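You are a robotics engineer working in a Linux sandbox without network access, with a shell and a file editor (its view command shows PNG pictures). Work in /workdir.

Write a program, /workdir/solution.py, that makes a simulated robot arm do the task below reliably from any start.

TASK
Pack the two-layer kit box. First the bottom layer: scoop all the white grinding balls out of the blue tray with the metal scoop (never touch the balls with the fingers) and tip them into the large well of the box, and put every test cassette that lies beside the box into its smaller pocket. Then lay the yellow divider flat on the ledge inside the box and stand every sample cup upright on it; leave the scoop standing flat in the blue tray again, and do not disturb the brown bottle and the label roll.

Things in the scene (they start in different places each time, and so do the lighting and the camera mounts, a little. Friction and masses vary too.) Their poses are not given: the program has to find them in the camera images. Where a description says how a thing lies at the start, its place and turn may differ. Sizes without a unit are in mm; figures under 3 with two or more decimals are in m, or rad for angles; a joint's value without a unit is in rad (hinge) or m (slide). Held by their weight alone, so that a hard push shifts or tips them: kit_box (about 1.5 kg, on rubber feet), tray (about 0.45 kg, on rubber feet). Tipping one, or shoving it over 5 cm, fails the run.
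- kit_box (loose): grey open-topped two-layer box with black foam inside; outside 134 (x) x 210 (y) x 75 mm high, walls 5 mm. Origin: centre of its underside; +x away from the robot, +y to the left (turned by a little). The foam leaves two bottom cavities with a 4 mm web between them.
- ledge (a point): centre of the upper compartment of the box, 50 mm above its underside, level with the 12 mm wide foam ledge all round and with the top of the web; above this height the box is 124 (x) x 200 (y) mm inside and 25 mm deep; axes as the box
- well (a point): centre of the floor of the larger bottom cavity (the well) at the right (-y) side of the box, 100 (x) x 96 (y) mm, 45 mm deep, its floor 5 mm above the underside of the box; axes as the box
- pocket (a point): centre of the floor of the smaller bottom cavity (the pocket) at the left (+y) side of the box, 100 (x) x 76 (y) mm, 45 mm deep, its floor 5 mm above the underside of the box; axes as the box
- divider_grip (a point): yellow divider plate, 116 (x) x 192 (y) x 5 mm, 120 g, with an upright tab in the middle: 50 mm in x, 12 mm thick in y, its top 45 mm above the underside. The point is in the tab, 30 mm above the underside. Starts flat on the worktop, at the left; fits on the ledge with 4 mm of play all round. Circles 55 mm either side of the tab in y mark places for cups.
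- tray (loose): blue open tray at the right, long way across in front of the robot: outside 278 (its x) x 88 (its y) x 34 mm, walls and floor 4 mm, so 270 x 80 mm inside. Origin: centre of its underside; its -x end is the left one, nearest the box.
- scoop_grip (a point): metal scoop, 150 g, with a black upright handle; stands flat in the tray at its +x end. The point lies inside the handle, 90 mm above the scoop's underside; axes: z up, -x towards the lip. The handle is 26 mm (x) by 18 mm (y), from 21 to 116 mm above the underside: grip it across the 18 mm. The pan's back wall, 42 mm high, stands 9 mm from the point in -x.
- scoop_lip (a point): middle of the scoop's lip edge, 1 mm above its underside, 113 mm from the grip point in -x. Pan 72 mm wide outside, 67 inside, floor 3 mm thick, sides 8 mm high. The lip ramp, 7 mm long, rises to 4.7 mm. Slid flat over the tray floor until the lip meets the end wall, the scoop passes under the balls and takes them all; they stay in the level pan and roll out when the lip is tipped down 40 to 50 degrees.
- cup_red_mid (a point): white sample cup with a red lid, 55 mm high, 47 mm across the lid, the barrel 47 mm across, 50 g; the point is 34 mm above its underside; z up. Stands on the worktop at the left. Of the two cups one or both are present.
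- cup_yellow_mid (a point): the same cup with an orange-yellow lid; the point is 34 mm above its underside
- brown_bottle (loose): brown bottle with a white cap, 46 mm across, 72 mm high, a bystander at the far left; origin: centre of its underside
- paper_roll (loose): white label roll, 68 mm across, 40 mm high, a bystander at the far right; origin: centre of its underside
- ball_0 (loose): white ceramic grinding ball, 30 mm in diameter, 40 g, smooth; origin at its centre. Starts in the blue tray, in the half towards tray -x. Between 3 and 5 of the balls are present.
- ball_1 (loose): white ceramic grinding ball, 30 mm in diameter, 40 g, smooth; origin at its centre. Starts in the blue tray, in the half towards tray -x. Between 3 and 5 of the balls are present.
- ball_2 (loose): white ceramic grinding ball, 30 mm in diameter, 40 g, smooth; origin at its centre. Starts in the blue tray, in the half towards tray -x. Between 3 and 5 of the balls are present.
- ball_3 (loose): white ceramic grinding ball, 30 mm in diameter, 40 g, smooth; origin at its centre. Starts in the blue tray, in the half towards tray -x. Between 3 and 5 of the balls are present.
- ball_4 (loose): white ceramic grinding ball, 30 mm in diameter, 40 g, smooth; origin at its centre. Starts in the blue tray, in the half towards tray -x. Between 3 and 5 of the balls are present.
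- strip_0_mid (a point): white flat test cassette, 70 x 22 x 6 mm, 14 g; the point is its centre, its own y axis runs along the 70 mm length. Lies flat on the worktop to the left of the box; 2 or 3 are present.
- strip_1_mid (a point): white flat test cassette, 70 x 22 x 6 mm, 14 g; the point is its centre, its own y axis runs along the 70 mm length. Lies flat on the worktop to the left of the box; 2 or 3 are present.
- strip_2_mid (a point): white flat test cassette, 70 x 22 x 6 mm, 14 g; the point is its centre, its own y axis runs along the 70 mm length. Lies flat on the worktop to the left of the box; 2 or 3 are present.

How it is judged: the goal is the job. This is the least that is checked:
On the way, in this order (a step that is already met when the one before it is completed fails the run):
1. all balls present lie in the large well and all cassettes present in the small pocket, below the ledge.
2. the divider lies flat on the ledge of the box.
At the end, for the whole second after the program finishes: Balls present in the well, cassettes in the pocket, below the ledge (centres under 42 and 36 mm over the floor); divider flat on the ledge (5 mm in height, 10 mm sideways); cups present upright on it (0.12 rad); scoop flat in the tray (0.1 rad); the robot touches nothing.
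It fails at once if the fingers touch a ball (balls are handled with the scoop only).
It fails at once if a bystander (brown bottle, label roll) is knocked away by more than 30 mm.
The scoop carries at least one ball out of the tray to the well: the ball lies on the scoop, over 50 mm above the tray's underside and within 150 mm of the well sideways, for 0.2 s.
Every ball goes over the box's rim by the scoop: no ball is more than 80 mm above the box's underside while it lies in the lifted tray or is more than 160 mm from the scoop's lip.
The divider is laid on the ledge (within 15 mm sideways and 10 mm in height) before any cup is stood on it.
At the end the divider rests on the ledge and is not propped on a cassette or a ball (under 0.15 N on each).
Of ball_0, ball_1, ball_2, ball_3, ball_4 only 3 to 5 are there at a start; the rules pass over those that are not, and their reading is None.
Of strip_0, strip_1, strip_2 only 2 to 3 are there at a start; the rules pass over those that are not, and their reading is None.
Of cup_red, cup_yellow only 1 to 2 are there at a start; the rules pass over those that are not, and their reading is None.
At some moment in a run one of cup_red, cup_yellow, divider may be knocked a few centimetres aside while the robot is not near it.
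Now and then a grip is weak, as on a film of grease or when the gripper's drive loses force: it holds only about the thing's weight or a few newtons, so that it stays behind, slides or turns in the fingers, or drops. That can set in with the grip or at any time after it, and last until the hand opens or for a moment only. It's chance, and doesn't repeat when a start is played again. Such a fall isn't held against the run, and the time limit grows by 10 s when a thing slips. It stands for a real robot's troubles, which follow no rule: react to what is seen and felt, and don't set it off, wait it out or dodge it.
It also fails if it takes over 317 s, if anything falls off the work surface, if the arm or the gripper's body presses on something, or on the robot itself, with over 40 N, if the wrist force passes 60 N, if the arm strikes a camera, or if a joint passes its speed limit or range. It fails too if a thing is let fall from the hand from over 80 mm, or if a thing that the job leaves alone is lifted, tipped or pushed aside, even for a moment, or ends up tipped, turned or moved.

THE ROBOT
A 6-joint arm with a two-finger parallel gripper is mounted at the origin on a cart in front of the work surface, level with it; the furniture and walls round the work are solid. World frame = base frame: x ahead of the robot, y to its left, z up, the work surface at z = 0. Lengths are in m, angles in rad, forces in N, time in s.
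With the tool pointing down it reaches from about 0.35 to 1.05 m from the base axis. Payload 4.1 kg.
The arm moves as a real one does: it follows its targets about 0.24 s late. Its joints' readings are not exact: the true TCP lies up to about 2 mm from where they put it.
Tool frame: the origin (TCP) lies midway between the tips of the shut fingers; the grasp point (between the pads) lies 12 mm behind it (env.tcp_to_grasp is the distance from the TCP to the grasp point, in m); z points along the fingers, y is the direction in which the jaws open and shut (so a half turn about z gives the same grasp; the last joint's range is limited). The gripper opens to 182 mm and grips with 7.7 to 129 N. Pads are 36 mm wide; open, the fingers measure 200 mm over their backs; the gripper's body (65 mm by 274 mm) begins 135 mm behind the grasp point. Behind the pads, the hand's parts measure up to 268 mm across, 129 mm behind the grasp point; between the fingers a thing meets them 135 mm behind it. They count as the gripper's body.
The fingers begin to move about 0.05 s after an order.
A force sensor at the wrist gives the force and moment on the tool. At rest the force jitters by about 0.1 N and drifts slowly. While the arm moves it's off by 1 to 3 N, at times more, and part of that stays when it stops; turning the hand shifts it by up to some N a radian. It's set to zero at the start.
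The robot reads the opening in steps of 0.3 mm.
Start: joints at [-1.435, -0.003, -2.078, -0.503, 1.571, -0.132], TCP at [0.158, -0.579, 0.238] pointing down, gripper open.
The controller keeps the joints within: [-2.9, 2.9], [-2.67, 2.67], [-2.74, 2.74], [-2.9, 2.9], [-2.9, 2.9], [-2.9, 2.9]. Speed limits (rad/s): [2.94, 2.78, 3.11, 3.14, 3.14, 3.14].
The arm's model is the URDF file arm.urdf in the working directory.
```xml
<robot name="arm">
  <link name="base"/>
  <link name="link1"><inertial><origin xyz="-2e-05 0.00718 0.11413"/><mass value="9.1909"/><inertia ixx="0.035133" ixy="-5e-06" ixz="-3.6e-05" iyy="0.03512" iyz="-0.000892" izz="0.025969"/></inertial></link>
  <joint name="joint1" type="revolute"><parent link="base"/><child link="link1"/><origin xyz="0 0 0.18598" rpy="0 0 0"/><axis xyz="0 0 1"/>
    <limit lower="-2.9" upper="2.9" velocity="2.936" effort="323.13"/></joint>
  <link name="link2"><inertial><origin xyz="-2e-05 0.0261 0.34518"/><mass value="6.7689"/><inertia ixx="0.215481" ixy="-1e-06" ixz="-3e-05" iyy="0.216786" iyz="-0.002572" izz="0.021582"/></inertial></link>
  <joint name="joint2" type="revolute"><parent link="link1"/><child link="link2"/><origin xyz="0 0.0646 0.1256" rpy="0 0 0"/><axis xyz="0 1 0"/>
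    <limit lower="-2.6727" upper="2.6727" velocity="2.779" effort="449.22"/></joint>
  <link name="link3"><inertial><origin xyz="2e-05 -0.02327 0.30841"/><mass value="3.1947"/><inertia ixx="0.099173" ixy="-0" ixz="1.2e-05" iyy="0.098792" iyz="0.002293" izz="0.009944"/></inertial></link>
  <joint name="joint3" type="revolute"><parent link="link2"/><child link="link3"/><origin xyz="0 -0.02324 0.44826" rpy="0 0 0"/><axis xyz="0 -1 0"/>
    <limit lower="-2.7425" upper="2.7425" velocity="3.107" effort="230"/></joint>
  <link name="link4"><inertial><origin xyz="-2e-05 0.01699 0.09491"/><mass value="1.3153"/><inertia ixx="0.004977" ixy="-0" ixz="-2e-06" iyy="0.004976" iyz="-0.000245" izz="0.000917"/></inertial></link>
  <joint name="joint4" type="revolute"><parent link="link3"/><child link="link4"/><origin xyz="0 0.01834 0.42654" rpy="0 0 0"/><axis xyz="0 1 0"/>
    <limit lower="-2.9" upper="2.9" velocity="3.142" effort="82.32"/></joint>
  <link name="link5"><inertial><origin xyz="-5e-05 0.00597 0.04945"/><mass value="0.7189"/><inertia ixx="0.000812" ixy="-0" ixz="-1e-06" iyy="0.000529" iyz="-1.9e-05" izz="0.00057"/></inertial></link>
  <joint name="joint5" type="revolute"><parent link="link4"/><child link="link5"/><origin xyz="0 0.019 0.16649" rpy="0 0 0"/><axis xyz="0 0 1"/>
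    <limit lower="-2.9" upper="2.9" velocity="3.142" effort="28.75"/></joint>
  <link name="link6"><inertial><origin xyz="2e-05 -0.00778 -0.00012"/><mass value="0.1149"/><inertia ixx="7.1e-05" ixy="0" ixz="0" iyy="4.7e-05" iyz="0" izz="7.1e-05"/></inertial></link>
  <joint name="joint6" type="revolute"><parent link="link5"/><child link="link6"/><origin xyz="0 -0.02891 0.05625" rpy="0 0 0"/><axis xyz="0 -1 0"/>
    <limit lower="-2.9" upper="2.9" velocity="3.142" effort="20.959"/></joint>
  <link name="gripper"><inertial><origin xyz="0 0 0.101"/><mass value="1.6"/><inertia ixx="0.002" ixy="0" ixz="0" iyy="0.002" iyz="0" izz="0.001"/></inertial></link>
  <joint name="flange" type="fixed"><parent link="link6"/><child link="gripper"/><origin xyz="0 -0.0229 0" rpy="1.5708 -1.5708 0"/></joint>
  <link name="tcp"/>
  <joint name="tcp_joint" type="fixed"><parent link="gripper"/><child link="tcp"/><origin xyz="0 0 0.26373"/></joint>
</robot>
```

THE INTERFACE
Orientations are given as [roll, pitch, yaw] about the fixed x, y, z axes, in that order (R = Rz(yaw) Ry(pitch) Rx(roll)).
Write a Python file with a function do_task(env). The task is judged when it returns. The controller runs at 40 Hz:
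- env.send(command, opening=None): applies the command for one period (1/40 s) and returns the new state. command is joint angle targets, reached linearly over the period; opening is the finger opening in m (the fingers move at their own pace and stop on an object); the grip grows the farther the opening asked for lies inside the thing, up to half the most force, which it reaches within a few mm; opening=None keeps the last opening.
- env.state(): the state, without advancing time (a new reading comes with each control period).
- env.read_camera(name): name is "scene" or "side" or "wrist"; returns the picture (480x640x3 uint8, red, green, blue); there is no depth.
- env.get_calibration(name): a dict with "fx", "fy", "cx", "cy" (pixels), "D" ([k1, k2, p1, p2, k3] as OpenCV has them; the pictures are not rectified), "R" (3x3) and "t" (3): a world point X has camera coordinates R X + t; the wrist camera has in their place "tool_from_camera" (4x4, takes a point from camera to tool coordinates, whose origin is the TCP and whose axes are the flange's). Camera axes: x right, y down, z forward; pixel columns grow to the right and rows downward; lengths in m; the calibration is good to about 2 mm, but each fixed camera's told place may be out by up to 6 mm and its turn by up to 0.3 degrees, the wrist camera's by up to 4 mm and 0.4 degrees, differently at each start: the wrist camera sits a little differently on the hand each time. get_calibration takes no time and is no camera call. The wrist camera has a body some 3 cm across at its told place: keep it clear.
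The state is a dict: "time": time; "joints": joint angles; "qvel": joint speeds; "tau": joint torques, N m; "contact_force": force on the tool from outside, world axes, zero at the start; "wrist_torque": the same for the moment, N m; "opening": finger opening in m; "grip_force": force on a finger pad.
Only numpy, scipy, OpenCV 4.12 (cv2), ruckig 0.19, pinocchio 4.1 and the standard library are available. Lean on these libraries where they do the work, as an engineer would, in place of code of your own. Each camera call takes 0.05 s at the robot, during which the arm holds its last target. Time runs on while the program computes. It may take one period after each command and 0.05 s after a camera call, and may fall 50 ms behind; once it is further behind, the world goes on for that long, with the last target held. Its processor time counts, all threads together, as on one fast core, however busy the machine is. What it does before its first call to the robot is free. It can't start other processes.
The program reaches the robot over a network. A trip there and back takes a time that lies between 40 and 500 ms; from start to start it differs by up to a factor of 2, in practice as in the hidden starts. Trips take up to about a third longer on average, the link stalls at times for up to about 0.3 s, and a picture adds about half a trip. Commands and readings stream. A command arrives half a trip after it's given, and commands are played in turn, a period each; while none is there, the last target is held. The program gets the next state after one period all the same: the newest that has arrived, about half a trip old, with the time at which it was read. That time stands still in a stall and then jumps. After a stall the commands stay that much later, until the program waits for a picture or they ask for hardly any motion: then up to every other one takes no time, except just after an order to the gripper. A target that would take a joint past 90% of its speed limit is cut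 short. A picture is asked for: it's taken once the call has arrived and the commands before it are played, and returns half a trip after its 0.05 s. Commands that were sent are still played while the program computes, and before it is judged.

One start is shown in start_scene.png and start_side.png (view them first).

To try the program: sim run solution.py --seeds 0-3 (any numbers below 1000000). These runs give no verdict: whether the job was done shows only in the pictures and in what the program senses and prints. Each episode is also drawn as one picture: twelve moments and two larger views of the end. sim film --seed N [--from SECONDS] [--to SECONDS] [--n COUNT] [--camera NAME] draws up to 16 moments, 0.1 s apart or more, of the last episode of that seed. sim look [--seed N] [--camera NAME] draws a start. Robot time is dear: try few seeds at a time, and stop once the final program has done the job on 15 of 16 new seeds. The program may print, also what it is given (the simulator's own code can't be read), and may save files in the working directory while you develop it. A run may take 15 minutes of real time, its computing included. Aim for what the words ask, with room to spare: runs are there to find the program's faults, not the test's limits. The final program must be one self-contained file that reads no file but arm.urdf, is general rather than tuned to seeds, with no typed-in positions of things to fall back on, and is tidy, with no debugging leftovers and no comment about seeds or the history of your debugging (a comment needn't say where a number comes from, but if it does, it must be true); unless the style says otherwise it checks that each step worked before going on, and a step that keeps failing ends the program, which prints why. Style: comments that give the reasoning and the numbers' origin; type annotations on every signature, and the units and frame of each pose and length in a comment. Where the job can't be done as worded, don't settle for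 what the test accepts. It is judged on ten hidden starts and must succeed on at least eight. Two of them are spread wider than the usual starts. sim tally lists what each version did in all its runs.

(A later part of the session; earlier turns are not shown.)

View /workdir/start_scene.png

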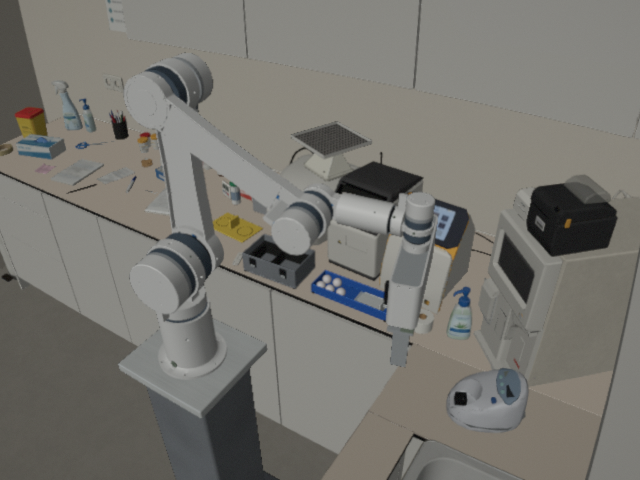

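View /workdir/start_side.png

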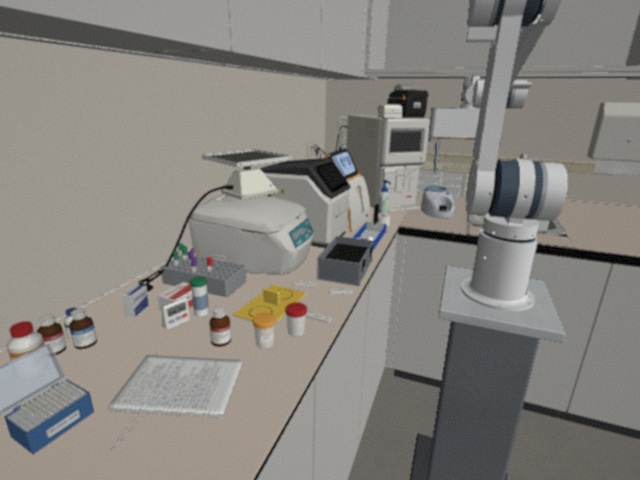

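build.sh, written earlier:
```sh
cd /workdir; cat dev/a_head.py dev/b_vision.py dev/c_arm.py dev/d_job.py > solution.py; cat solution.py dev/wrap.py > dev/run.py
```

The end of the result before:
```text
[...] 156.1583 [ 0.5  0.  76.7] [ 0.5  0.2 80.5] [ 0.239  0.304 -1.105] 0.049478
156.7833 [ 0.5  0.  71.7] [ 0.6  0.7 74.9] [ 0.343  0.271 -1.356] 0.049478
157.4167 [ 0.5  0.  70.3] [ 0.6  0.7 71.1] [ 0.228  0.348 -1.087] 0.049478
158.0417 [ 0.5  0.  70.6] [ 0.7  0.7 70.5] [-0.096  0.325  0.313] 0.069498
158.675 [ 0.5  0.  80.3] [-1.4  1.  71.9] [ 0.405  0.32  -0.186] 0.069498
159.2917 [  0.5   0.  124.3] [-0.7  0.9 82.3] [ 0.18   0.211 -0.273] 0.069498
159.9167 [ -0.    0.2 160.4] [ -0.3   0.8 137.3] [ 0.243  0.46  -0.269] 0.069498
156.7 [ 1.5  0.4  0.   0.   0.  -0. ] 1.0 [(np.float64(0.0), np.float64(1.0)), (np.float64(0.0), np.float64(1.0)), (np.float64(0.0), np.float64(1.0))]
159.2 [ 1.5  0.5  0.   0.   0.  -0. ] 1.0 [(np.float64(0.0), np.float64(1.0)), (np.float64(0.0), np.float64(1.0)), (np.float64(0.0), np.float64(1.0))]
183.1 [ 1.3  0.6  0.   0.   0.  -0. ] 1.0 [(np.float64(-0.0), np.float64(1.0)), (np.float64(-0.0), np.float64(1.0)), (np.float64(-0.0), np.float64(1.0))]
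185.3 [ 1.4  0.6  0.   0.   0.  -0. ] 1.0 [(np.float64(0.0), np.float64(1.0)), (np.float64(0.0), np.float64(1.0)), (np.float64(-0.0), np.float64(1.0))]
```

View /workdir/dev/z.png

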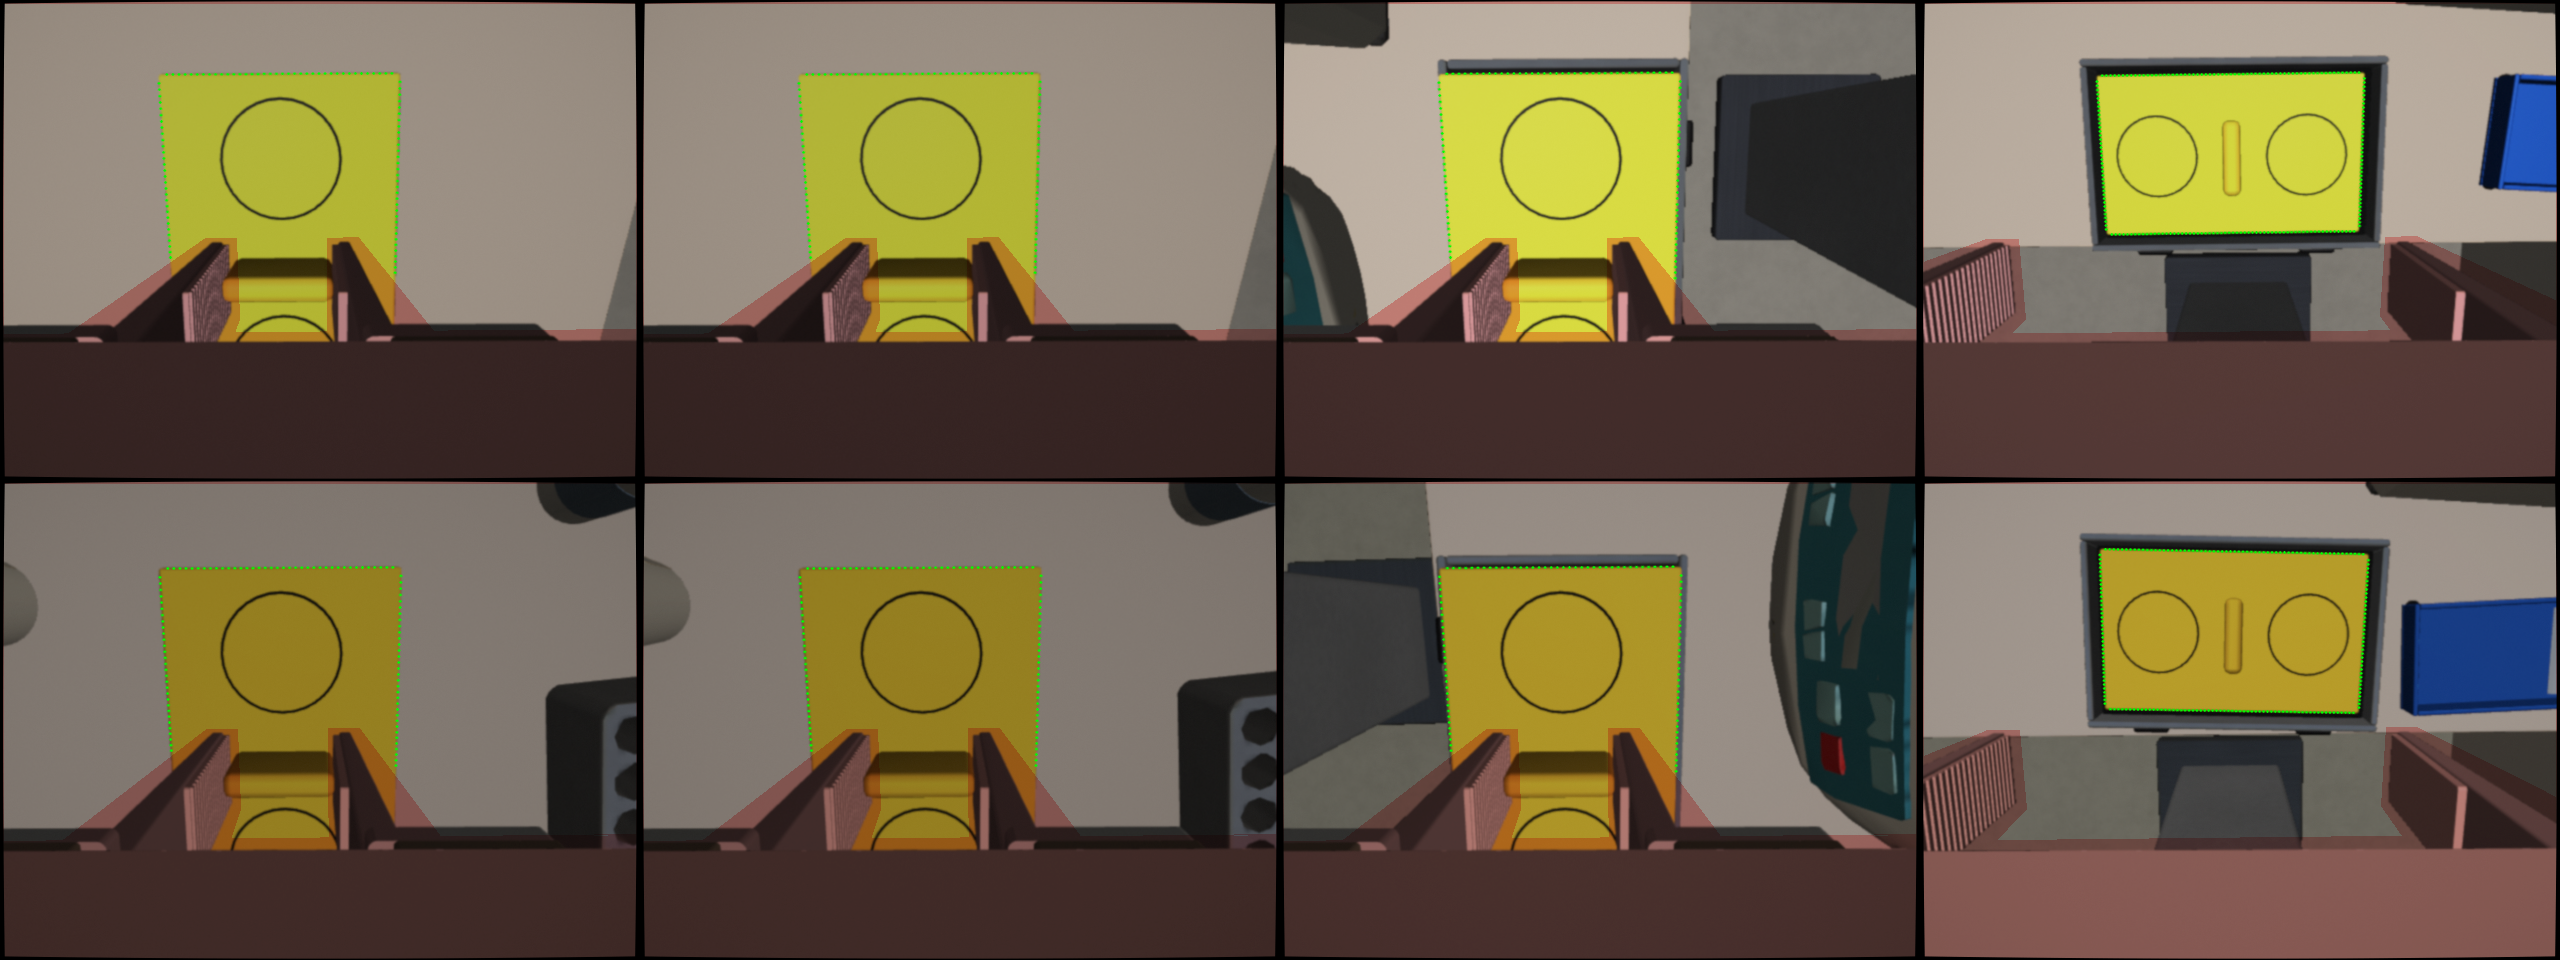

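```bash
cd /workdir; sh dev/build.sh; cp dev/run.py dev/inj.py; cat >> dev/inj.py <<'E'

# dev fault injection: the load is lost at chosen places
_send=_Rec.send
def _inj(s,q,opening=None):
    a=s.job.arm;p=a.measured[:3,3];b=s.job.box[:3,3];w=a.held_width
    s.done=getattr(s,'done',set());s.left=getattr(s,'left',0)
    if w:
        k='cas' if abs(w-.021)<.002 else 'div' if abs(w-.012)<.002 else 'cup' if abs(w-.046)<.002 else None
        hit={'cas':p[2]>.08 and p[1]<b[1]+.16,'div':p[2]>.1 and p[1]<b[1]+.03,'cup':p[1]<b[1]-.05 and p[2]<.125,None:False}[k]
        if hit and k not in s.done: s.done.add(k);s.left=10;s.w=w;print('INJECT',k,a.state['time'])
    if s.left: s.left-=1;opening=s.w+.004
    return _send(s,q,opening)
_Rec.send=_inj
Job.pack_balls=lambda s:None
ANALYSERS[1:3,1]=-0.03
E
sim run dev/inj.py --seeds 25 | grep -v "touch_down.*None"; python dev/rec.py 287125 15 999
```

View /workdir/dev/z.png

```text
seed 25: ran (177.32 s, 3.13 s of it while the program computed)
  peaks (forces smoothed over 0.04 s; joint_speed as a share of its limit): {'wrist_N': 27.66, 'joint_speed': 0.52}
  printed:
    tag 287125
        survey 15.2 ([461.9, -11.1, 0.0, 0.0, 0.0, -1.3], [445.7, -291.6, 0.0, 0.0, 0.0, -87.5], [1.1, -4.5, 1.4, -0.4, 0.4, 0.4])
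     15.2 s  finding the box and the tray: done
     15.2 s  scooping the balls: done
        take 25.6 ([429.5, 190.2, 2.3, 180.0, -0.0, 77.7], 34, 0.0, 21.2)
    INJECT cas 28.4583
     29.0 s  packing the cassettes: it slipped out of the fingers
        take 40.3 ([438.2, 274.6, 2.3, 180.0, -0.0, 0.1], 34, 0.0, 21.2)
        take 59.1 ([427.6, 330.1, 2.3, -180.0, 0.0, -7.1], 34, 0.0, 21.2)
     77.6 s  packing the cassettes: done
        is_on_ledge 80.3 [107.9, 316.4, 0.0, 0.0, 0.0, -4.3]
        take 87.2 ([577.1, 302.6, 20.0, 180.0, -0.0, 84.4], 74, 0.1, 49.5)
        seen_hold 87.6 [-0.4, -0.0, -0.0, 0.0, -0.0, 0.0]
        seen_hold 87.6 [0.0, 0.0, -0.7, 0.0, -0.0, 0.0]
        seen_hold 89.9 [0.0, 0.0, -0.7, 0.0, 0.0, 0.0]
        take 109.7 ([467.5, 204.8, 20.0, -180.0, 0.0, -1.4], 36, 0.0, 11.7)
        seen_hold 110.1 [1.2, 1.0, -0.0, 0.0, 0.0, -0.2]
        seen_hold 110.1 [-0.0, -0.0, -1.1, 0.0, -0.0, 0.0]
        seen_hold 112.2 [-0.0, -0.0, -1.3, 0.0, 0.0, 0.0]
    INJECT div 114.95
    115.5 s  laying the divider: it slipped out of the fingers
        is_on_ledge 122.8 [-0.4, 0.3, 50.5, 0.3, 0.7, -0.1]
    122.8 s  laying the divider: done
        cups_on_divider 124.4 []
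        take 133.8 ([446.4, 396.4, 22.0, 180.0, -0.0, 0.0], 65, 0.0, 46.0)
        seen_hold 134.1 [3.7, 0.2, 0.0, 0.0, 0.0, 0.0]
        seen_hold 134.1 [0.0, -0.0, -0.0, 0.0, 0.0, 0.0]
        seen_hold 136.4 [0.0, 0.0, 0.0, -0.0, -0.0, 0.0]
    INJECT cup 141.7667
        touch_down 143.1 25.8
    144.6 s  standing the cups: the hand bumped into something
        cups_on_divider 148.3 [[-2.4, -55.4]]
        take 160.2 ([492.6, 492.5, 22.0, 180.0, -0.0, 0.0], 65, 0.0, 46.0)
        seen_hold 160.6 [3.6, 0.3, 0.0, 0.0, 0.0, 0.0]
        seen_hold 160.6 [-0.0, 0.0, -0.0, 0.0, 0.0, 0.0]
        seen_hold 162.9 [-0.0, 0.0, -0.1, -0.0, -0.0, 0.0]
        cups_on_divider 175.9 [[-2.4, -55.4], [-2.2, 55.8]]
    175.9 s  standing the cups: done
seed 25 drawn, picture: /workdir/pics/film_23_25.png
1 run
```

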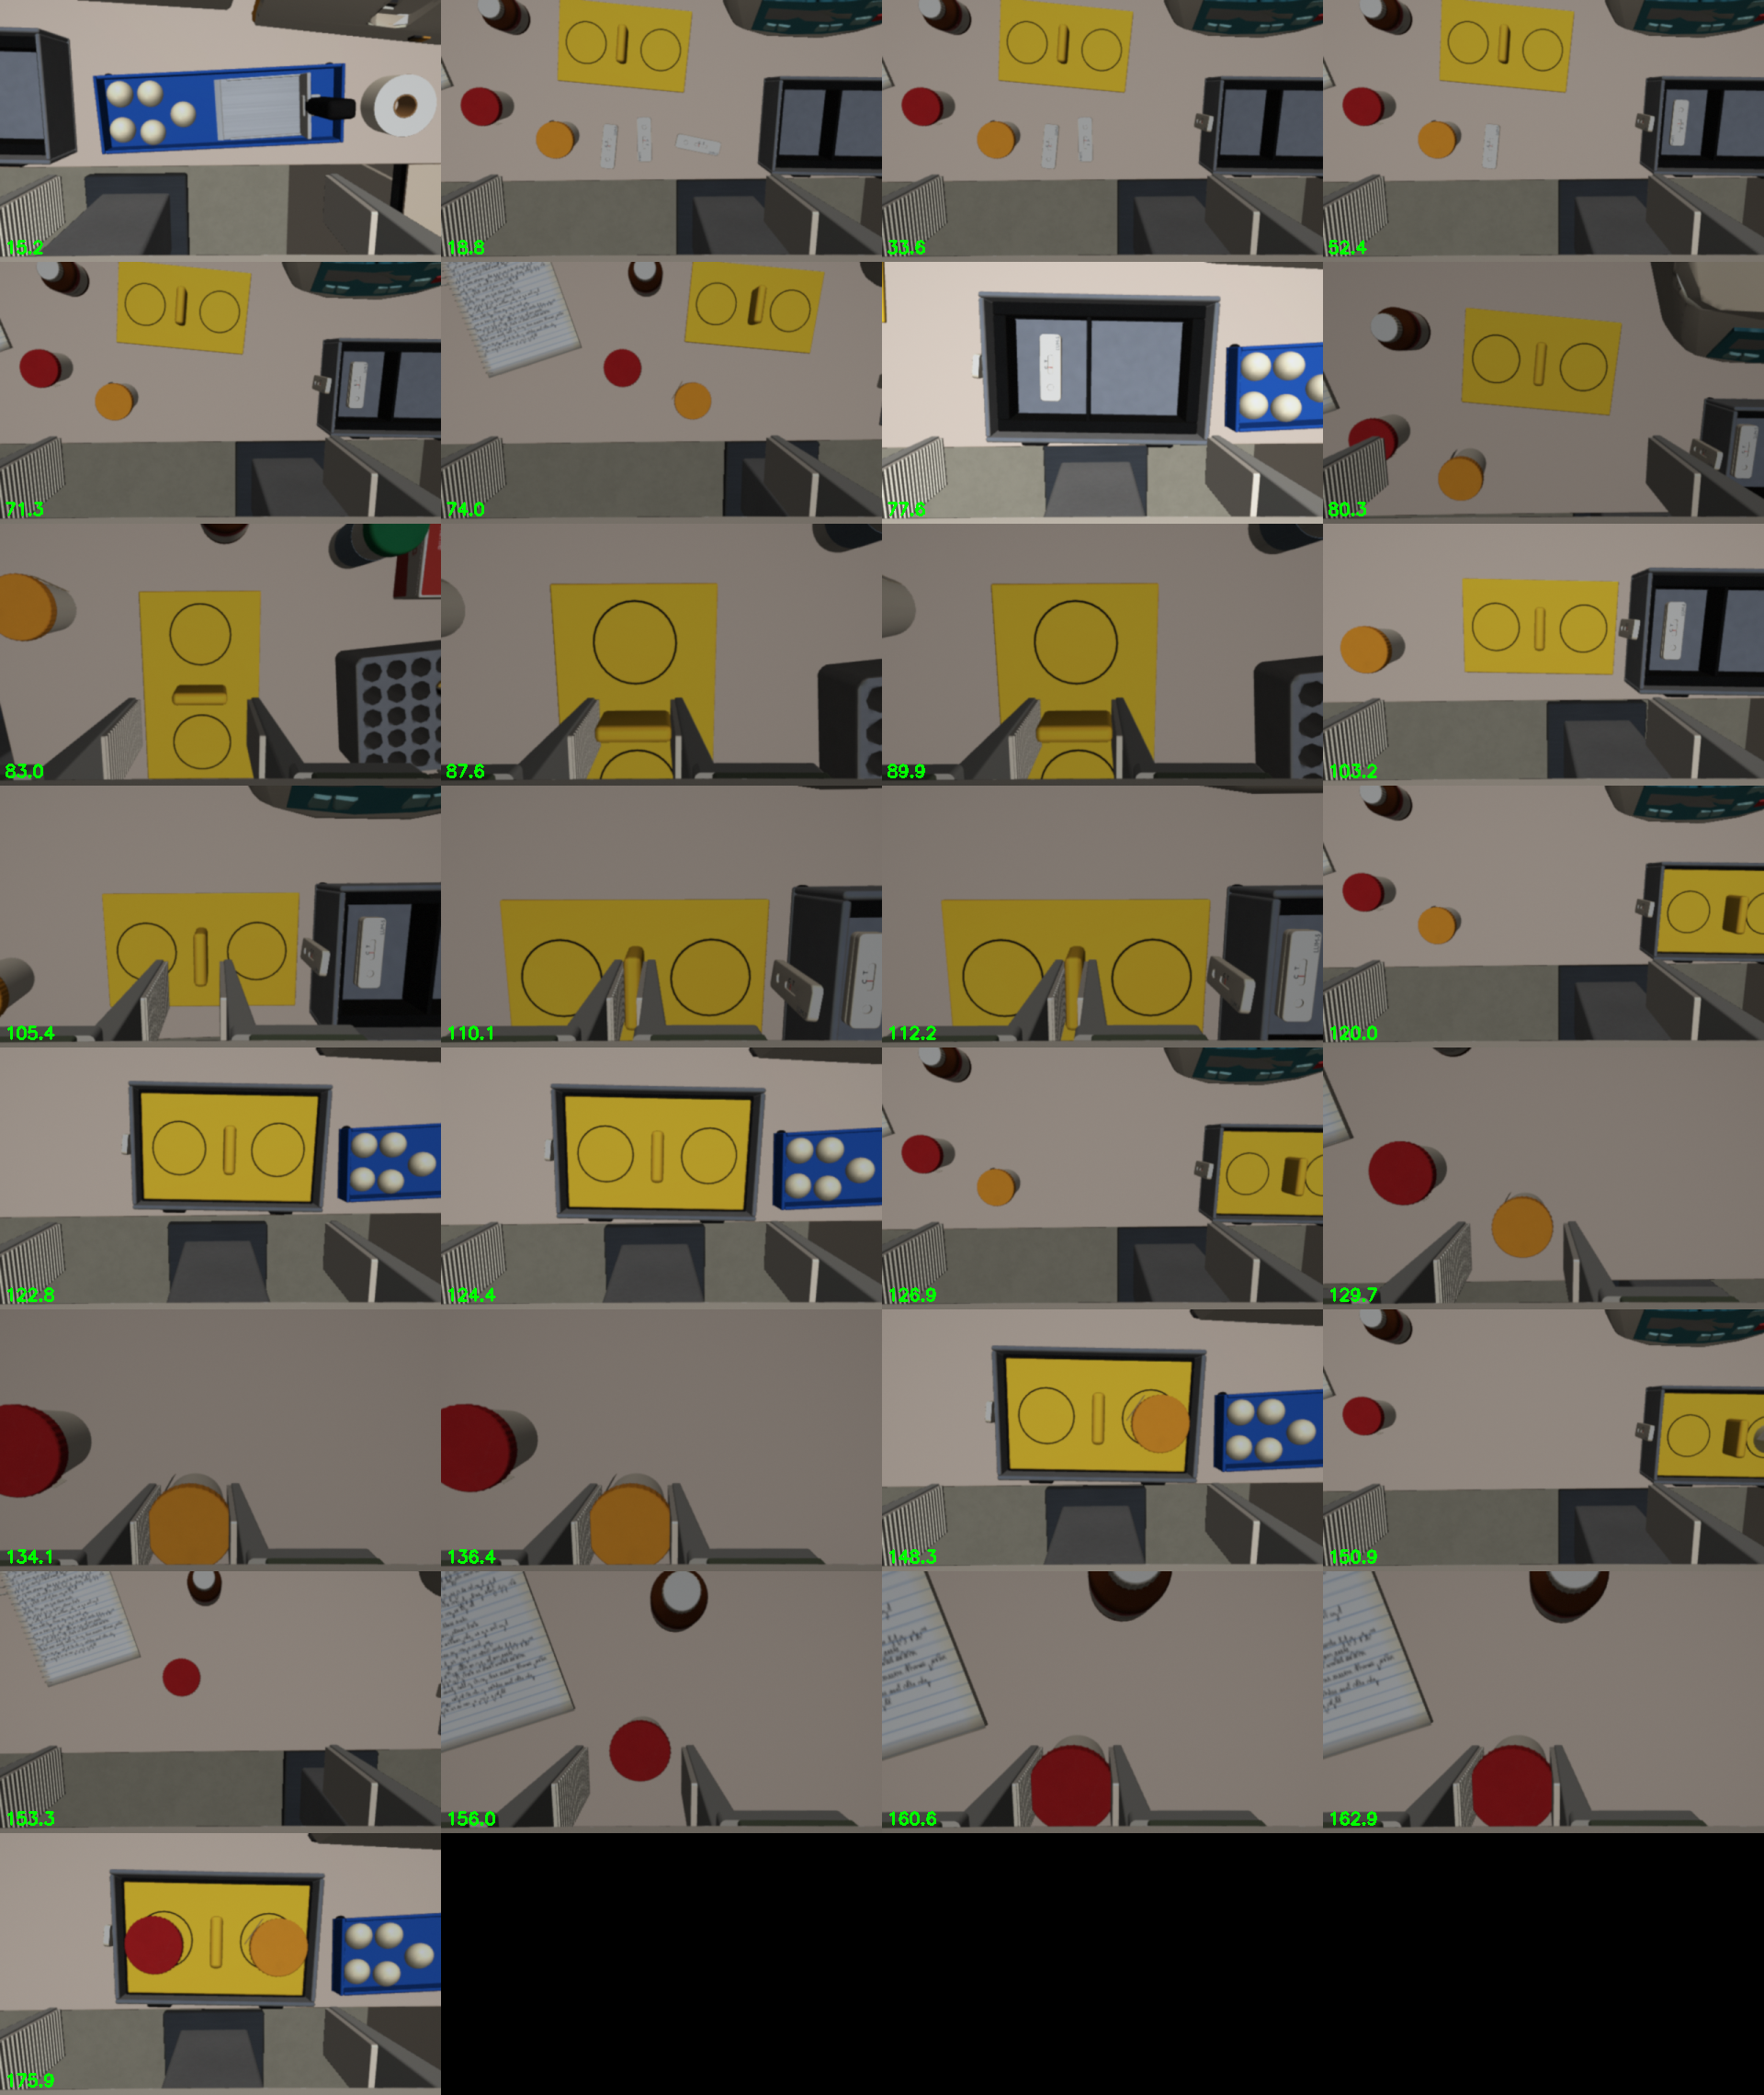

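```bash
cd /workdir; python - <<'E'
import sys;sys.path.insert(0,'/workdir/dev')
from ed import Ed
e=Ed('c_arm.py')
e.r("        self.pressing = False  # whether a contact is known about already\n","        self.contact_until = 0.0  # s; up to this time a force belongs to a contact that is known already\n")
e.between("        force = np.linalg.norm(self.state","        if self.held_width is not None and",'''        force = np.linalg.norm(self.state["contact_force"])
        if self.state["time"] < self.contact_until:
            if force > BUMP_FORCE / 2:
                self.contact_until = self.state["time"] + 1.0
        elif force > BUMP_FORCE:
            self.withdraw(self.trail[0])
            self.settle()
            raise StepFailed("the hand bumped into something")
''')
e.r('''    def back_to(self, joints: Array) -> None:
        """Withdraw the target at once to joint angles that the arm has just passed."""
''','''    def withdraw(self, joints: Array) -> None:
        """On a contact, take the target back at once to joint angles (rad) that the arm has just passed."""
        self.contact_until = self.state["time"] + 1.0  # the lagging arm presses on for a while yet
''').r("self.back_to(self.inverse","self.withdraw(self.inverse")
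e.r('''        unloaded, start, z = self.wait(0.1)[2], self.tool, self.tool[2, 3]
''','''        unloaded = min(self.wait(0.1)[2], TOUCH_FORCE)  # more than this upwards is a contact already
        start, z = self.tool, self.tool[2, 3]
''').w()
e=Ed('d_job.py')
e.r('''        self.ball_count = 0  # the most that were seen in the tray
''','''        self.ball_count = 0  # the most that were seen in the tray
        self.cassette_count = 0  # the most that were accounted for at once
        self.cassettes_packed = 0  # those that reached the pocket in the fingers
''').r('''            self.cups_seen = max(self.cups_seen, worktop.cups, key=len)
''','''            self.cups_seen = max(self.cups_seen, worktop.cups, key=len)
            self.cassette_count = max(self.cassette_count, self.cassettes_packed + len(worktop.cassettes))
''')
e.between("        white_area =","        need(ledge_is_clear",'''        showing = white_things(view, pocket).sum() * pocket.scale ** 2 / np.prod(CASSETTE_SIZE)
        need(showing > 0.5, "no cassette shows in the pocket")
        # The neat stack shows as one cassette, a little enlarged. One that fell in on the way adds to that.
        fallen = self.cassette_count - self.cassettes_packed
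        if fallen > 0 and self.cassettes_packed > 0:
            need(showing > 1.15 + 0.2 * fallen, "a dropped cassette is neither in the pocket nor flat on the worktop")
''').r('''POCKET_Y, CARRY_Z))
        self.arm.settle()
''','''POCKET_Y, CARRY_Z))
        self.arm.settle()
        self.cassettes_packed += 1  # from here it can only fall onto the stack
''').w()
e=Ed('a_head.py')
e.r("# 9 mm at the tip; the pictures show about 12 mm at 50 mm above it","# of their lower part; they taper from about 16 mm at the root to 9 mm").r("triangulated from wrist pictures.\nBENCH","as measured in the camera pictures.\nBENCH").w()
Ed('b_vision.py').r("noise on plain surfaces stays below this","fainter steps are taken for noise").w()
E
sh dev/build.sh; python - <<'E'
exec(open('/workdir/dev/off.py').read())
import glob
for tag in [x[-10:-4] for x in sorted(glob.glob('dev/rec/*.pkl'))]:
    V=views(tag);ts=sorted(V);box=fit(V[ts[3]],BOX,find_box(V[ts[0]]))[0]
    for t in ts:
        v=V[t]
        if abs(v.tool[2,3]-.16)<.002 and fit(v,BOX,box)[1]>.4:
            b,a=fit(v,BOX,box);p=v.plan(b@frame(0,POCKET_Y,BOX_FLOOR),POCKET_SIZE);B=find_balls(v,b@frame(0,WELL_Y,BOX_FLOOR),WELL_SIZE)
            print(tag,t,round(a,2),round(white_things(v,p).sum()/1540,2),ledge_is_clear(v,b),len(B),min([np.linalg.norm(x-y) for x in B for y in B if x is not y],default=0).__round__(4))
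E
awk 'length>120{print FILENAME": "FNR": "length}' solution.py; python -m pyflakes solution.py 2>&1 | head; cat solution.py | sed -n '1,75p'; wc -l solution.py
```

```bash
cd /workdir; cat dev/d_job.py | sed -n '1,260p'
```

```text
287125 77.6 1.0 1.05 True 0 0
303373 68.1 0.96 0.0 True 5 0.0341
303373 122.3 0.96 1.04 True 5 0.0341
304438 65.3 0.98 0.0 True 4 0.041
304438 136.3 0.98 1.09 True 4 0.041
338577 65.8 0.98 0.0 True 4 0.036
338577 130.7 0.98 1.13 True 4 0.036
436612 70.7 0.98 0.0 True 4 0.0374
436612 117.3 0.97 1.08 True 4 0.0366
460470 65.4 0.99 0.0 True 3 0.0361
460470 128.6 1.0 1.11 True 3 0.0361
482413 63.4 0.99 0.0 True 3 0.036
482413 128.2 0.99 1.12 True 3 0.036
500654 69.5 0.98 0.0 True 3 0.035
500654 137.0 0.98 1.27 True 3 0.035
560359 63.0 0.96 0.0 True 4 0.0331
560359 108.8 0.96 1.21 True 4 0.0331
solution.py: 493: 122
solution.py: 1088: 121
solution.py:17:1: 'dataclasses.replace' imported but unused
"""Pack the two-layer kit box: balls and cassettes below, then the divider, then the cups.

Everything is found with the wrist camera. Colour gives a rough place, a fit of the thing's known
edges gives the exact one, and the camera's seat on the hand is refined from several views of the
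box. Each step ends with a look or a touch that shows whether it worked.

The scoop, and at times the divider, are not gripped across their thin sides, because the hand's
274 mm long body would then run into the instruments behind them
(see `grip_scoop` and `divider_grips`).

Units are m, rad, N and s. A pose is a 4x4 matrix, world-from-thing unless its comment says
otherwise. The world frame is the robot's base frame, with the worktop at z = 0.
"""
from __future__ import annotations

from collections import deque
from dataclasses import dataclass, replace
from itertools import product
from typing import Any, Callable, Iterable, Iterator, Sequence

import cv2
import numpy as np
import pinocchio as pin
import ruckig
from scipy.ndimage import map_coordinates
from scipy.optimize import least_squares

Array = np.ndarray
Feature = Callable[[Array], Array]  # RGB picture -> one channel in which a thing is bright

# Sizes from the task description, in m, each in the thing's own frame (origin: middle of its underside).
BOX_SIZE, BOX_HEIGHT = (0.134, 0.210), 0.075
BOX_FLOOR, LEDGE_HEIGHT = 0.005, 0.050
WELL_Y, WELL_SIZE = -0.040, (0.100, 0.096)  # the centres follow from the 12 mm ledge and 4 mm web
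POCKET_Y, POCKET_SIZE = 0.050, (0.100, 0.076)
TRAY_SIZE, TRAY_HEIGHT, TRAY_WALL = (0.278, 0.088), 0.034, 0.004
DIVIDER_SIZE, DIVIDER_THICKNESS = (0.116, 0.192), 0.005
TAB_SIZE, TAB_HEIGHT, CUP_PLACE_Y = (0.050, 0.012), 0.045, 0.055
CASSETTE_SIZE, CASSETTE_THICKNESS = (0.022, 0.070), 0.006
CUP_RADIUS = 0.0235
BOTTLE_RADIUS = 0.023
BALL_RADIUS = 0.015
# The scoop's origin is on its underside, straight below the grip point; -x is towards the lip.
LIP_X, HEEL_X, PAN_WIDTH, PAN_SIDE_HEIGHT = -0.113, -0.009, 0.072, 0.008
HANDLE_SIZE, HANDLE_TOP = (0.026, 0.018), 0.116
# Triangulated from wrist pictures: a cup's lid ends higher and wider than the stated 55 x 47 mm.
LID_RADIUS, LID_TOP = 0.0253, 0.065
# The hand, in m in the tool frame.
FULL_OPENING, PAD_WIDTH = 0.182, 0.036
BODY_SIZE, BODY_BEHIND_TCP = (0.065, 0.274), 0.147
FINGER_THICKNESS = 0.012  # of their lower part; they taper from about 16 mm at the root to 9 mm

# The fixed cell, in m in the world frame, as measured in the camera pictures.
BENCH_EDGE_X = 0.365
# Outlines (x, y) of the instruments along the back of the bench, at the heights where the hand's body
# passes them, and the heights of their fronts.
CENTRIFUGE = np.array([[0.595, -0.07], [0.595, 0.15], [0.615, 0.18], [0.645, 0.20], [0.90, 0.22], [0.90, -0.07]])
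ANALYSERS = np.array([[0.545, -0.53], [0.545, -0.115], [0.90, -0.115], [0.90, -0.53]])
INSTRUMENTS = ((CENTRIFUGE, 0.19), (ANALYSERS, 0.30))


class StepFailed(Exception):
    """A step did not work; the message says why."""


def need(thing: Any, complaint: str) -> Any:
    """Pass on `thing`, unless it is None or false: then the step fails with the complaint."""
    if thing is None or (isinstance(thing, (bool, np.bool_)) and not thing):
        raise StepFailed(complaint)
    return thing


# ---------------------------------------------------------------- geometry

def frame(x: float = 0.0, y: float = 0.0, z: float = 0.0, yaw: float = 0.0, pitch: float = 0.0) -> Array:
1333 solution.py
```

```text
# ---------------------------------------------------------------- choosing grips

@dataclass
class Grip:
    """A way to come down on a thing."""

    thing: Array  # world pose of the thing, as it will lie between the closed fingers
    tool: Array  # world pose of the tool when the fingers close
    opening: float  # m, on the way down
    width: float  # m, on the thing
    cost: float = 0.0  # what speaks against it, on the scale of `room`


def body_gap(tool: Array) -> float:
    """Sideways gap in m from the hand's body to the instruments that it does not clear by 15 mm in height."""
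    body = footprint(tool, rectangle(BODY_SIZE))
    return min((gap(body, shape) for shape, top in INSTRUMENTS if tool[2, 3] + BODY_BEHIND_TCP < top + 0.015),
               default=1.0)


def room(grip: Grip, obstacles: Sequence[Array]) -> float:
    """1 if the fingers keep 5 mm from the footprints and the body 30 mm from the instruments; 0 if one touches."""
    reach = (grip.opening + FINGER_THICKNESS) / 2
    fingers = [footprint(grip.tool, rectangle((PAD_WIDTH, FINGER_THICKNESS), 0.0, y)) for y in (-reach, reach)]
    finger_gap = min((gap(finger, shape) for finger in fingers for shape in obstacles), default=1.0)
    return min(finger_gap / 0.005, body_gap(grip.tool) / 0.030, 1.0)


def best_grip(choices: Iterable[tuple[Iterable[Grip], Sequence[Array]]]) -> Grip:
    """Of each thing's (grips, footprints round it), the grip with the most room for its cost."""
    rated = [(room(grip, obstacles), grip) for grips, obstacles in choices for grip in grips]
    possible = [(space - grip.cost, grip) for space, grip in rated if space > 0]
    need(len(possible) > 0, "there is no room for the hand")
    return max(possible, key=lambda pair: pair[0])[1]


def cassette_grips(cassette: Array) -> Iterable[Grip]:
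    """Grips across a cassette: off-centre or askew if need be, as closing swings it into line.

    The fingertips stop 2.3 mm up. With the arm's 2 mm error they still clear the worktop, and still
    reach down over the cassette's sides.
    """
    width, length = CASSETTE_SIZE
    for shift, skew, play in product((0, 0.01, -0.01, 0.02, -0.02), (0, 0.2, -0.2, 0.4, -0.4), (0.012, 0.006)):
        yaw = half_turn_towards(heading(cassette) + np.pi / 2 + skew, 0.0)
        tool = hand_down(*transform(cassette, [0, shift, 0.0023]), yaw)
        opening = width / np.cos(skew) + PAD_WIDTH * abs(np.tan(skew)) + play
        cost = 8 * abs(shift) + 0.5 * abs(skew) + 40 * (0.012 - play)
        yield Grip(frame(*tool[:2, 3], 0.0, yaw), tool, opening, width, cost)
    for shift in (0, 0.012, -0.012):  # end to end, for one that lies close along a wall or a neighbour
        yaw = half_turn_towards(heading(cassette), 0.0)
        tool = hand_down(*transform(cassette, [shift, 0, 0.0023]), yaw)
        along = half_turn_towards(yaw + np.pi / 2, 0.0)
        yield Grip(frame(*cassette[:3, 3], along), tool, length + 0.010, length, 0.6 + 8 * abs(shift))


def cup_grips(cup: Array) -> Iterable[Grip]:
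    """Grips all round a cup, with the fingertips 22 mm up: just over the box's rim when it is set down."""
    for yaw, play in product(np.radians(np.arange(-90, 90, 15)), (0.018, 0.010)):
        cost = 0.05 * abs(yaw) + 30 * (0.018 - play)
        turned = frame(*cup[:3, 3], yaw)
        yield Grip(turned, turned @ hand_down(0, 0, 0.022), 2 * CUP_RADIUS + play, 2 * CUP_RADIUS, cost)


def divider_grips(divider: Array) -> Iterable[Grip]:
    """Grips on the tab, 20 mm up: across it, or end to end where the hand's body would meet the centrifuge."""
    for turn, width, cost in ((0.0, TAB_SIZE[1], 0.0), (np.pi / 2, TAB_SIZE[0], 0.1)):
        yaw = half_turn_towards(heading(divider) + turn, 0.0) - heading(divider)
        yield Grip(divider, divider @ hand_down(0, 0, 0.020, yaw), width + 0.024, width, cost)


# ---------------------------------------------------------------- the job

TRIES = 4
CLEAR_Z = 0.115  # m; fingertips at this height pass over the box, the bottle and the cups on the worktop
HIGH_Z = 0.16  # m; and at this one over the scoop's handle and the cups on the divider
CARRY_Z = BOX_HEIGHT + 0.020  # m; underside of a load on its way to the box
DIVIDER_TOP = LEDGE_HEIGHT + DIVIDER_THICKNESS  # m, when it lies on the ledge
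END_WALL_X = TRAY_WALL - TRAY_SIZE[0] / 2  # m, tray frame; the wall that the balls are scooped against
POUR_Y = -0.058  # m, box frame; with the lip 30 mm into the well the balls land mid-well
POUR_ANGLE, HOLD_ANGLE = np.radians(45), np.radians(-7)  # lip down; lip up keeps the balls against the back
LIP_RISE = (HEEL_X - LIP_X) * np.sin(-HOLD_ANGLE)  # m, of the lip over the pan's heel when held so


def scoop_pose(parent: Array, x: float, z: float, angle: float = 0.0) -> Array:
    """World pose of the scoop with its lip at (x, 0, z) m in the frame `parent`, tipped down by `angle` rad."""
    return parent @ frame(x, 0, z, pitch=-angle) @ frame(-LIP_X)


class Job:
    """The steps of the task, and what is known about the scene between them."""

    def __init__(self, env: Any) -> None:
        self.arm = Arm(env)
        self.box = self.tray = np.eye(4)  # world poses, set by `survey`
        self.hold = np.eye(4)  # pose of the load in the tool frame
        self.divider_seen: Array | None = None  # world (x, y) footprint where it was last seen
        self.cups_seen: list[Array] = []  # world poses in the view of the worktop that had the most cups
        self.stack_z = BOX_FLOOR  # m; nothing in the pocket reaches above this
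        self.ball_count = 0  # the most that were seen in the tray
        self.cassette_count = 0  # the most that were accounted for at once
        self.cassettes_packed = 0  # those that reached the pocket in the fingers

    def run(self) -> None:
        """Do the whole task."""
        self.repeat("finding the box and the tray", self.survey)
        self.repeat("scooping the balls", self.pack_balls)
        self.repeat("packing the cassettes", self.pack_cassettes)
        self.repeat("laying the divider", self.lay_divider)
        self.repeat("standing the cups", self.stand_cups)

    def repeat(self, name: str, step: Callable[[], None]) -> None:
        """Run a step until it works. Every step starts by looking, so it carries on from what it finds."""
        for _ in range(TRIES):
            try:
                step()
                print(f"{self.arm.state['time']:5.1f} s  {name}: done")
                return
            except StepFailed as failure:
                print(f"{self.arm.state['time']:5.1f} s  {name}: {failure}")
                self.get_clear()
        raise StepFailed(f"{name} failed {TRIES} times")

    # -- handling

    def get_clear(self) -> None:
        """Put down whatever is still in the hand, where it is, and rise above the scene."""
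        arm = self.arm
        if arm.held_width is not None:
            arm.held_width = None
            arm.touch_down(arm.tool[2, 3] - (arm.tool @ self.hold)[2, 3])
        arm.release(0.008 if arm.state["grip_force"] > 0.5 else 0.0)
        arm.rise(HIGH_Z)

    def carry(self, pose: Array, speed: float = FAST) -> None:
        """Move the load in a straight line to a world pose, at up to `speed` m/s."""
        self.arm.move(pose @ np.linalg.inv(self.hold), speed)

    def take(self, grip: Grip, model: Sequence[Outline] | None = None) -> None:
        """Come down on a thing and grip it. With its `model`, first check from close by that it has not moved."""
        arm = self.arm
        arm.open(grip.opening)
        arm.move(at_height(grip.tool, max(CLEAR_Z, grip.tool[2, 3] + 0.06)))
        arm.settle()
        arm.await_fingers()
        if model is not None:
            pose, agreement = fit(arm.picture(), model, grip.thing, (0, 1), reaches=(8, 4, 2.5))
            need(agreement > 0.5 and distance(pose, grip.thing) < 0.004, "it is no longer where it was seen")
        arm.move(raised(grip.tool, 0.008), CAREFUL)
        arm.move(grip.tool, SLOW)
        arm.grip(grip.width)
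        self.hold = relative(grip.tool, grip.thing)

    def seen_hold(self, view: View, model: Sequence[Outline], freedom: Sequence[int]) -> Array:
        """The load's pose in the tool frame by a view, or the believed one if its edges do not show."""
        pose, agreement = fit(view, model, view.tool @ self.hold, freedom, reaches=(16, 6, 2.5))
        return relative(view.tool, pose) if agreement > 0.6 else self.hold

    def lift_off(self, model: Sequence[Outline], back: float = 0.0) -> None:
        """Lift the load 12 mm, `back` m along its own x, and check that it came along while a fall is still short.

        Comparing the same fit before and after cancels its bias, which can be several mm in height.
        """
        view = self.arm.picture()
        self.hold = self.seen_hold(view, model, FLAT)
        before = self.seen_hold(view, model, UPRIGHT)
        self.carry(raised(self.arm.tool @ self.hold, 0.012) @ frame(back), SLOW)
        slid = self.seen_hold(self.arm.picture(), model, UPRIGHT)[2, 3] - before[2, 3]
        if slid > 0.003:
            self.hold = raised(self.hold, slid)  # along the tool's +z, which points down
        need(slid <= 0.003 and self.arm.is_firm(), "the grip is too weak to carry it")

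    def set_down(self, pose: Array, margin: float) -> None:
        """Lower the load onto a world pose, by feel for the last `margin` m in case it has slid down."""
        self.arm.settle()
        self.carry(raised(pose, margin), CAREFUL)
        self.arm.touch_down((pose @ np.linalg.inv(self.hold))[2, 3])

    # -- looking

    def survey(self) -> None:
        """Find the box and the tray, and calibrate the camera's seat on them."""
        arm = self.arm
        for y in (-0.09, 0.0, -0.2):  # each view takes in 0.7 m of the bench's front strip
            arm.move(hand_down(BENCH_EDGE_X + 0.055, y, 0.33))
            wide = arm.picture()
            box, tray = find_box(wide), find_tray(wide)
            if box is not None and tray is not None:
                break
        need(box is not None and tray is not None, "the box and the tray are not both in sight")
        # Turned, the fingers point at the instruments, so they are half shut and pass higher.
        box_views = [arm.look_at(box[:3, 3], 0.25, yaw, 0.08) for yaw in (np.pi / 2, -np.pi / 2)]
        box_views.append(arm.look_at(box[:3, 3], 0.15, 0.0, 0.08))
        tray_view = arm.look_at(tray[:3, 3], 0.20)
        tray = need(find_tray(tray_view), "the tray's outline is not clear")  # the wide view may have cut it off
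        self.box, self.tray = refine_seat(arm.lens, [(BOX, box, [wide, *box_views]), (TRAY, tray, [wide, tray_view])])
        need(all(fit(view, BOX, self.box, reaches=(2.5,))[1] > 0.7 for view in box_views), "the views disagree")

    def look_at_scoop(self) -> tuple[Array, int]:
        """The scoop's world pose in the tray, and the number of balls ahead of its lip."""
        view = self.arm.look_at(self.tray[:3, 3], 0.20)
        self.tray = need(find_tray(view), "the tray is not in sight")
        scoop = need(find_scoop(view, self.tray), "the scoop is not standing flat in the tray")
        lip = self.lip_x(scoop)
        floor = self.tray @ frame((END_WALL_X + lip) / 2, 0, TRAY_WALL)
        return scoop, len(find_balls(view, floor, (max(lip - END_WALL_X, 0.01), TRAY_SIZE[1] - 2 * TRAY_WALL)))

    def look_into_box(self) -> View:
        """A view straight down into the open box, whose pose is updated from it."""
        view = self.arm.look_at(self.box[:3, 3], HIGH_Z)
        pose, agreement = fit(view, BOX, self.box)
        if agreement > 0.5:
            self.box = pose
        return view

    def search_worktop(self) -> Iterator[Worktop]:
        """What lies to the left of the box, in two overlapping views that reach to y = 0.7 m."""
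        for y in (self.box[1, 3] + 0.28, 0.46):
            self.arm.open(FULL_OPENING)
            self.arm.move(hand_down(BENCH_EDGE_X + 0.075, y, 0.32))
            worktop = find_worktop(self.arm.picture(), self.box)
            self.cups_seen = max(self.cups_seen, worktop.cups, key=len)
            self.cassette_count = max(self.cassette_count, self.cassettes_packed + len(worktop.cassettes))
            if worktop.divider is not None:
                self.divider_seen = worktop.divider
            yield worktop

    def next_grip(self, kind: Callable[[Worktop], list[Array]], grips: Callable[[Array], Iterable[Grip]]) -> Grip | None:
        """The best grip on any thing of a kind that is left on the worktop, or None if none is."""
        for worktop in self.search_worktop():
            # Only near the middle of a view are a thing's neighbours sure to be in it too.
            things = [pose for pose in kind(worktop) if abs(pose[1, 3] - self.arm.tool[1, 3]) < 0.2]
            if things:
                return best_grip((grips(pose), worktop.obstacles(pose)) for pose in things)
        return None

    def look_at_divider(self) -> Array:
        """The divider's world pose, from a view that is aimed at it."""
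        if self.divider_seen is None:
            need(any(worktop.divider is not None for worktop in self.search_worktop()), "no divider in sight")
        for _ in range(3):  # the first aim is off if only a part was in sight, or if it has been knocked since
            seen = need(self.divider_seen, "the divider is no longer in sight")
            aim = (seen.min(0) + seen.max(0)) / 2
            view = self.arm.look_at(aim, 0.22)
            divider, self.divider_seen = find_divider(view), find_yellow(view)
            if divider is not None and np.linalg.norm(divider[:2, 3] - aim) < 0.05:
                return divider
        raise StepFailed("the divider's outline is not clear")

    def cups_on_divider(self) -> list[Array]:
        """World poses of the upright cups that have room to stand flat between the tab and the box's walls."""
        cups = find_cups(self.arm.look_at(self.box[:3, 3], 0.20), DIVIDER_TOP)
        limit = np.array(DIVIDER_SIZE) / 2 + 0.004 - CUP_RADIUS + 0.002  # play to the walls, and the fit's error
        return [cup for cup in cups if np.all(np.abs(relative(self.box, cup)[:2, 3]) < limit)]

    # -- balls

    def lip_x(self, scoop: Array) -> float:
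        """Place of the lip along the tray, in m in the tray's frame, for a world pose of the scoop."""
        return float(transform(relative(self.tray, scoop), [LIP_X, 0, 0])[0])
```

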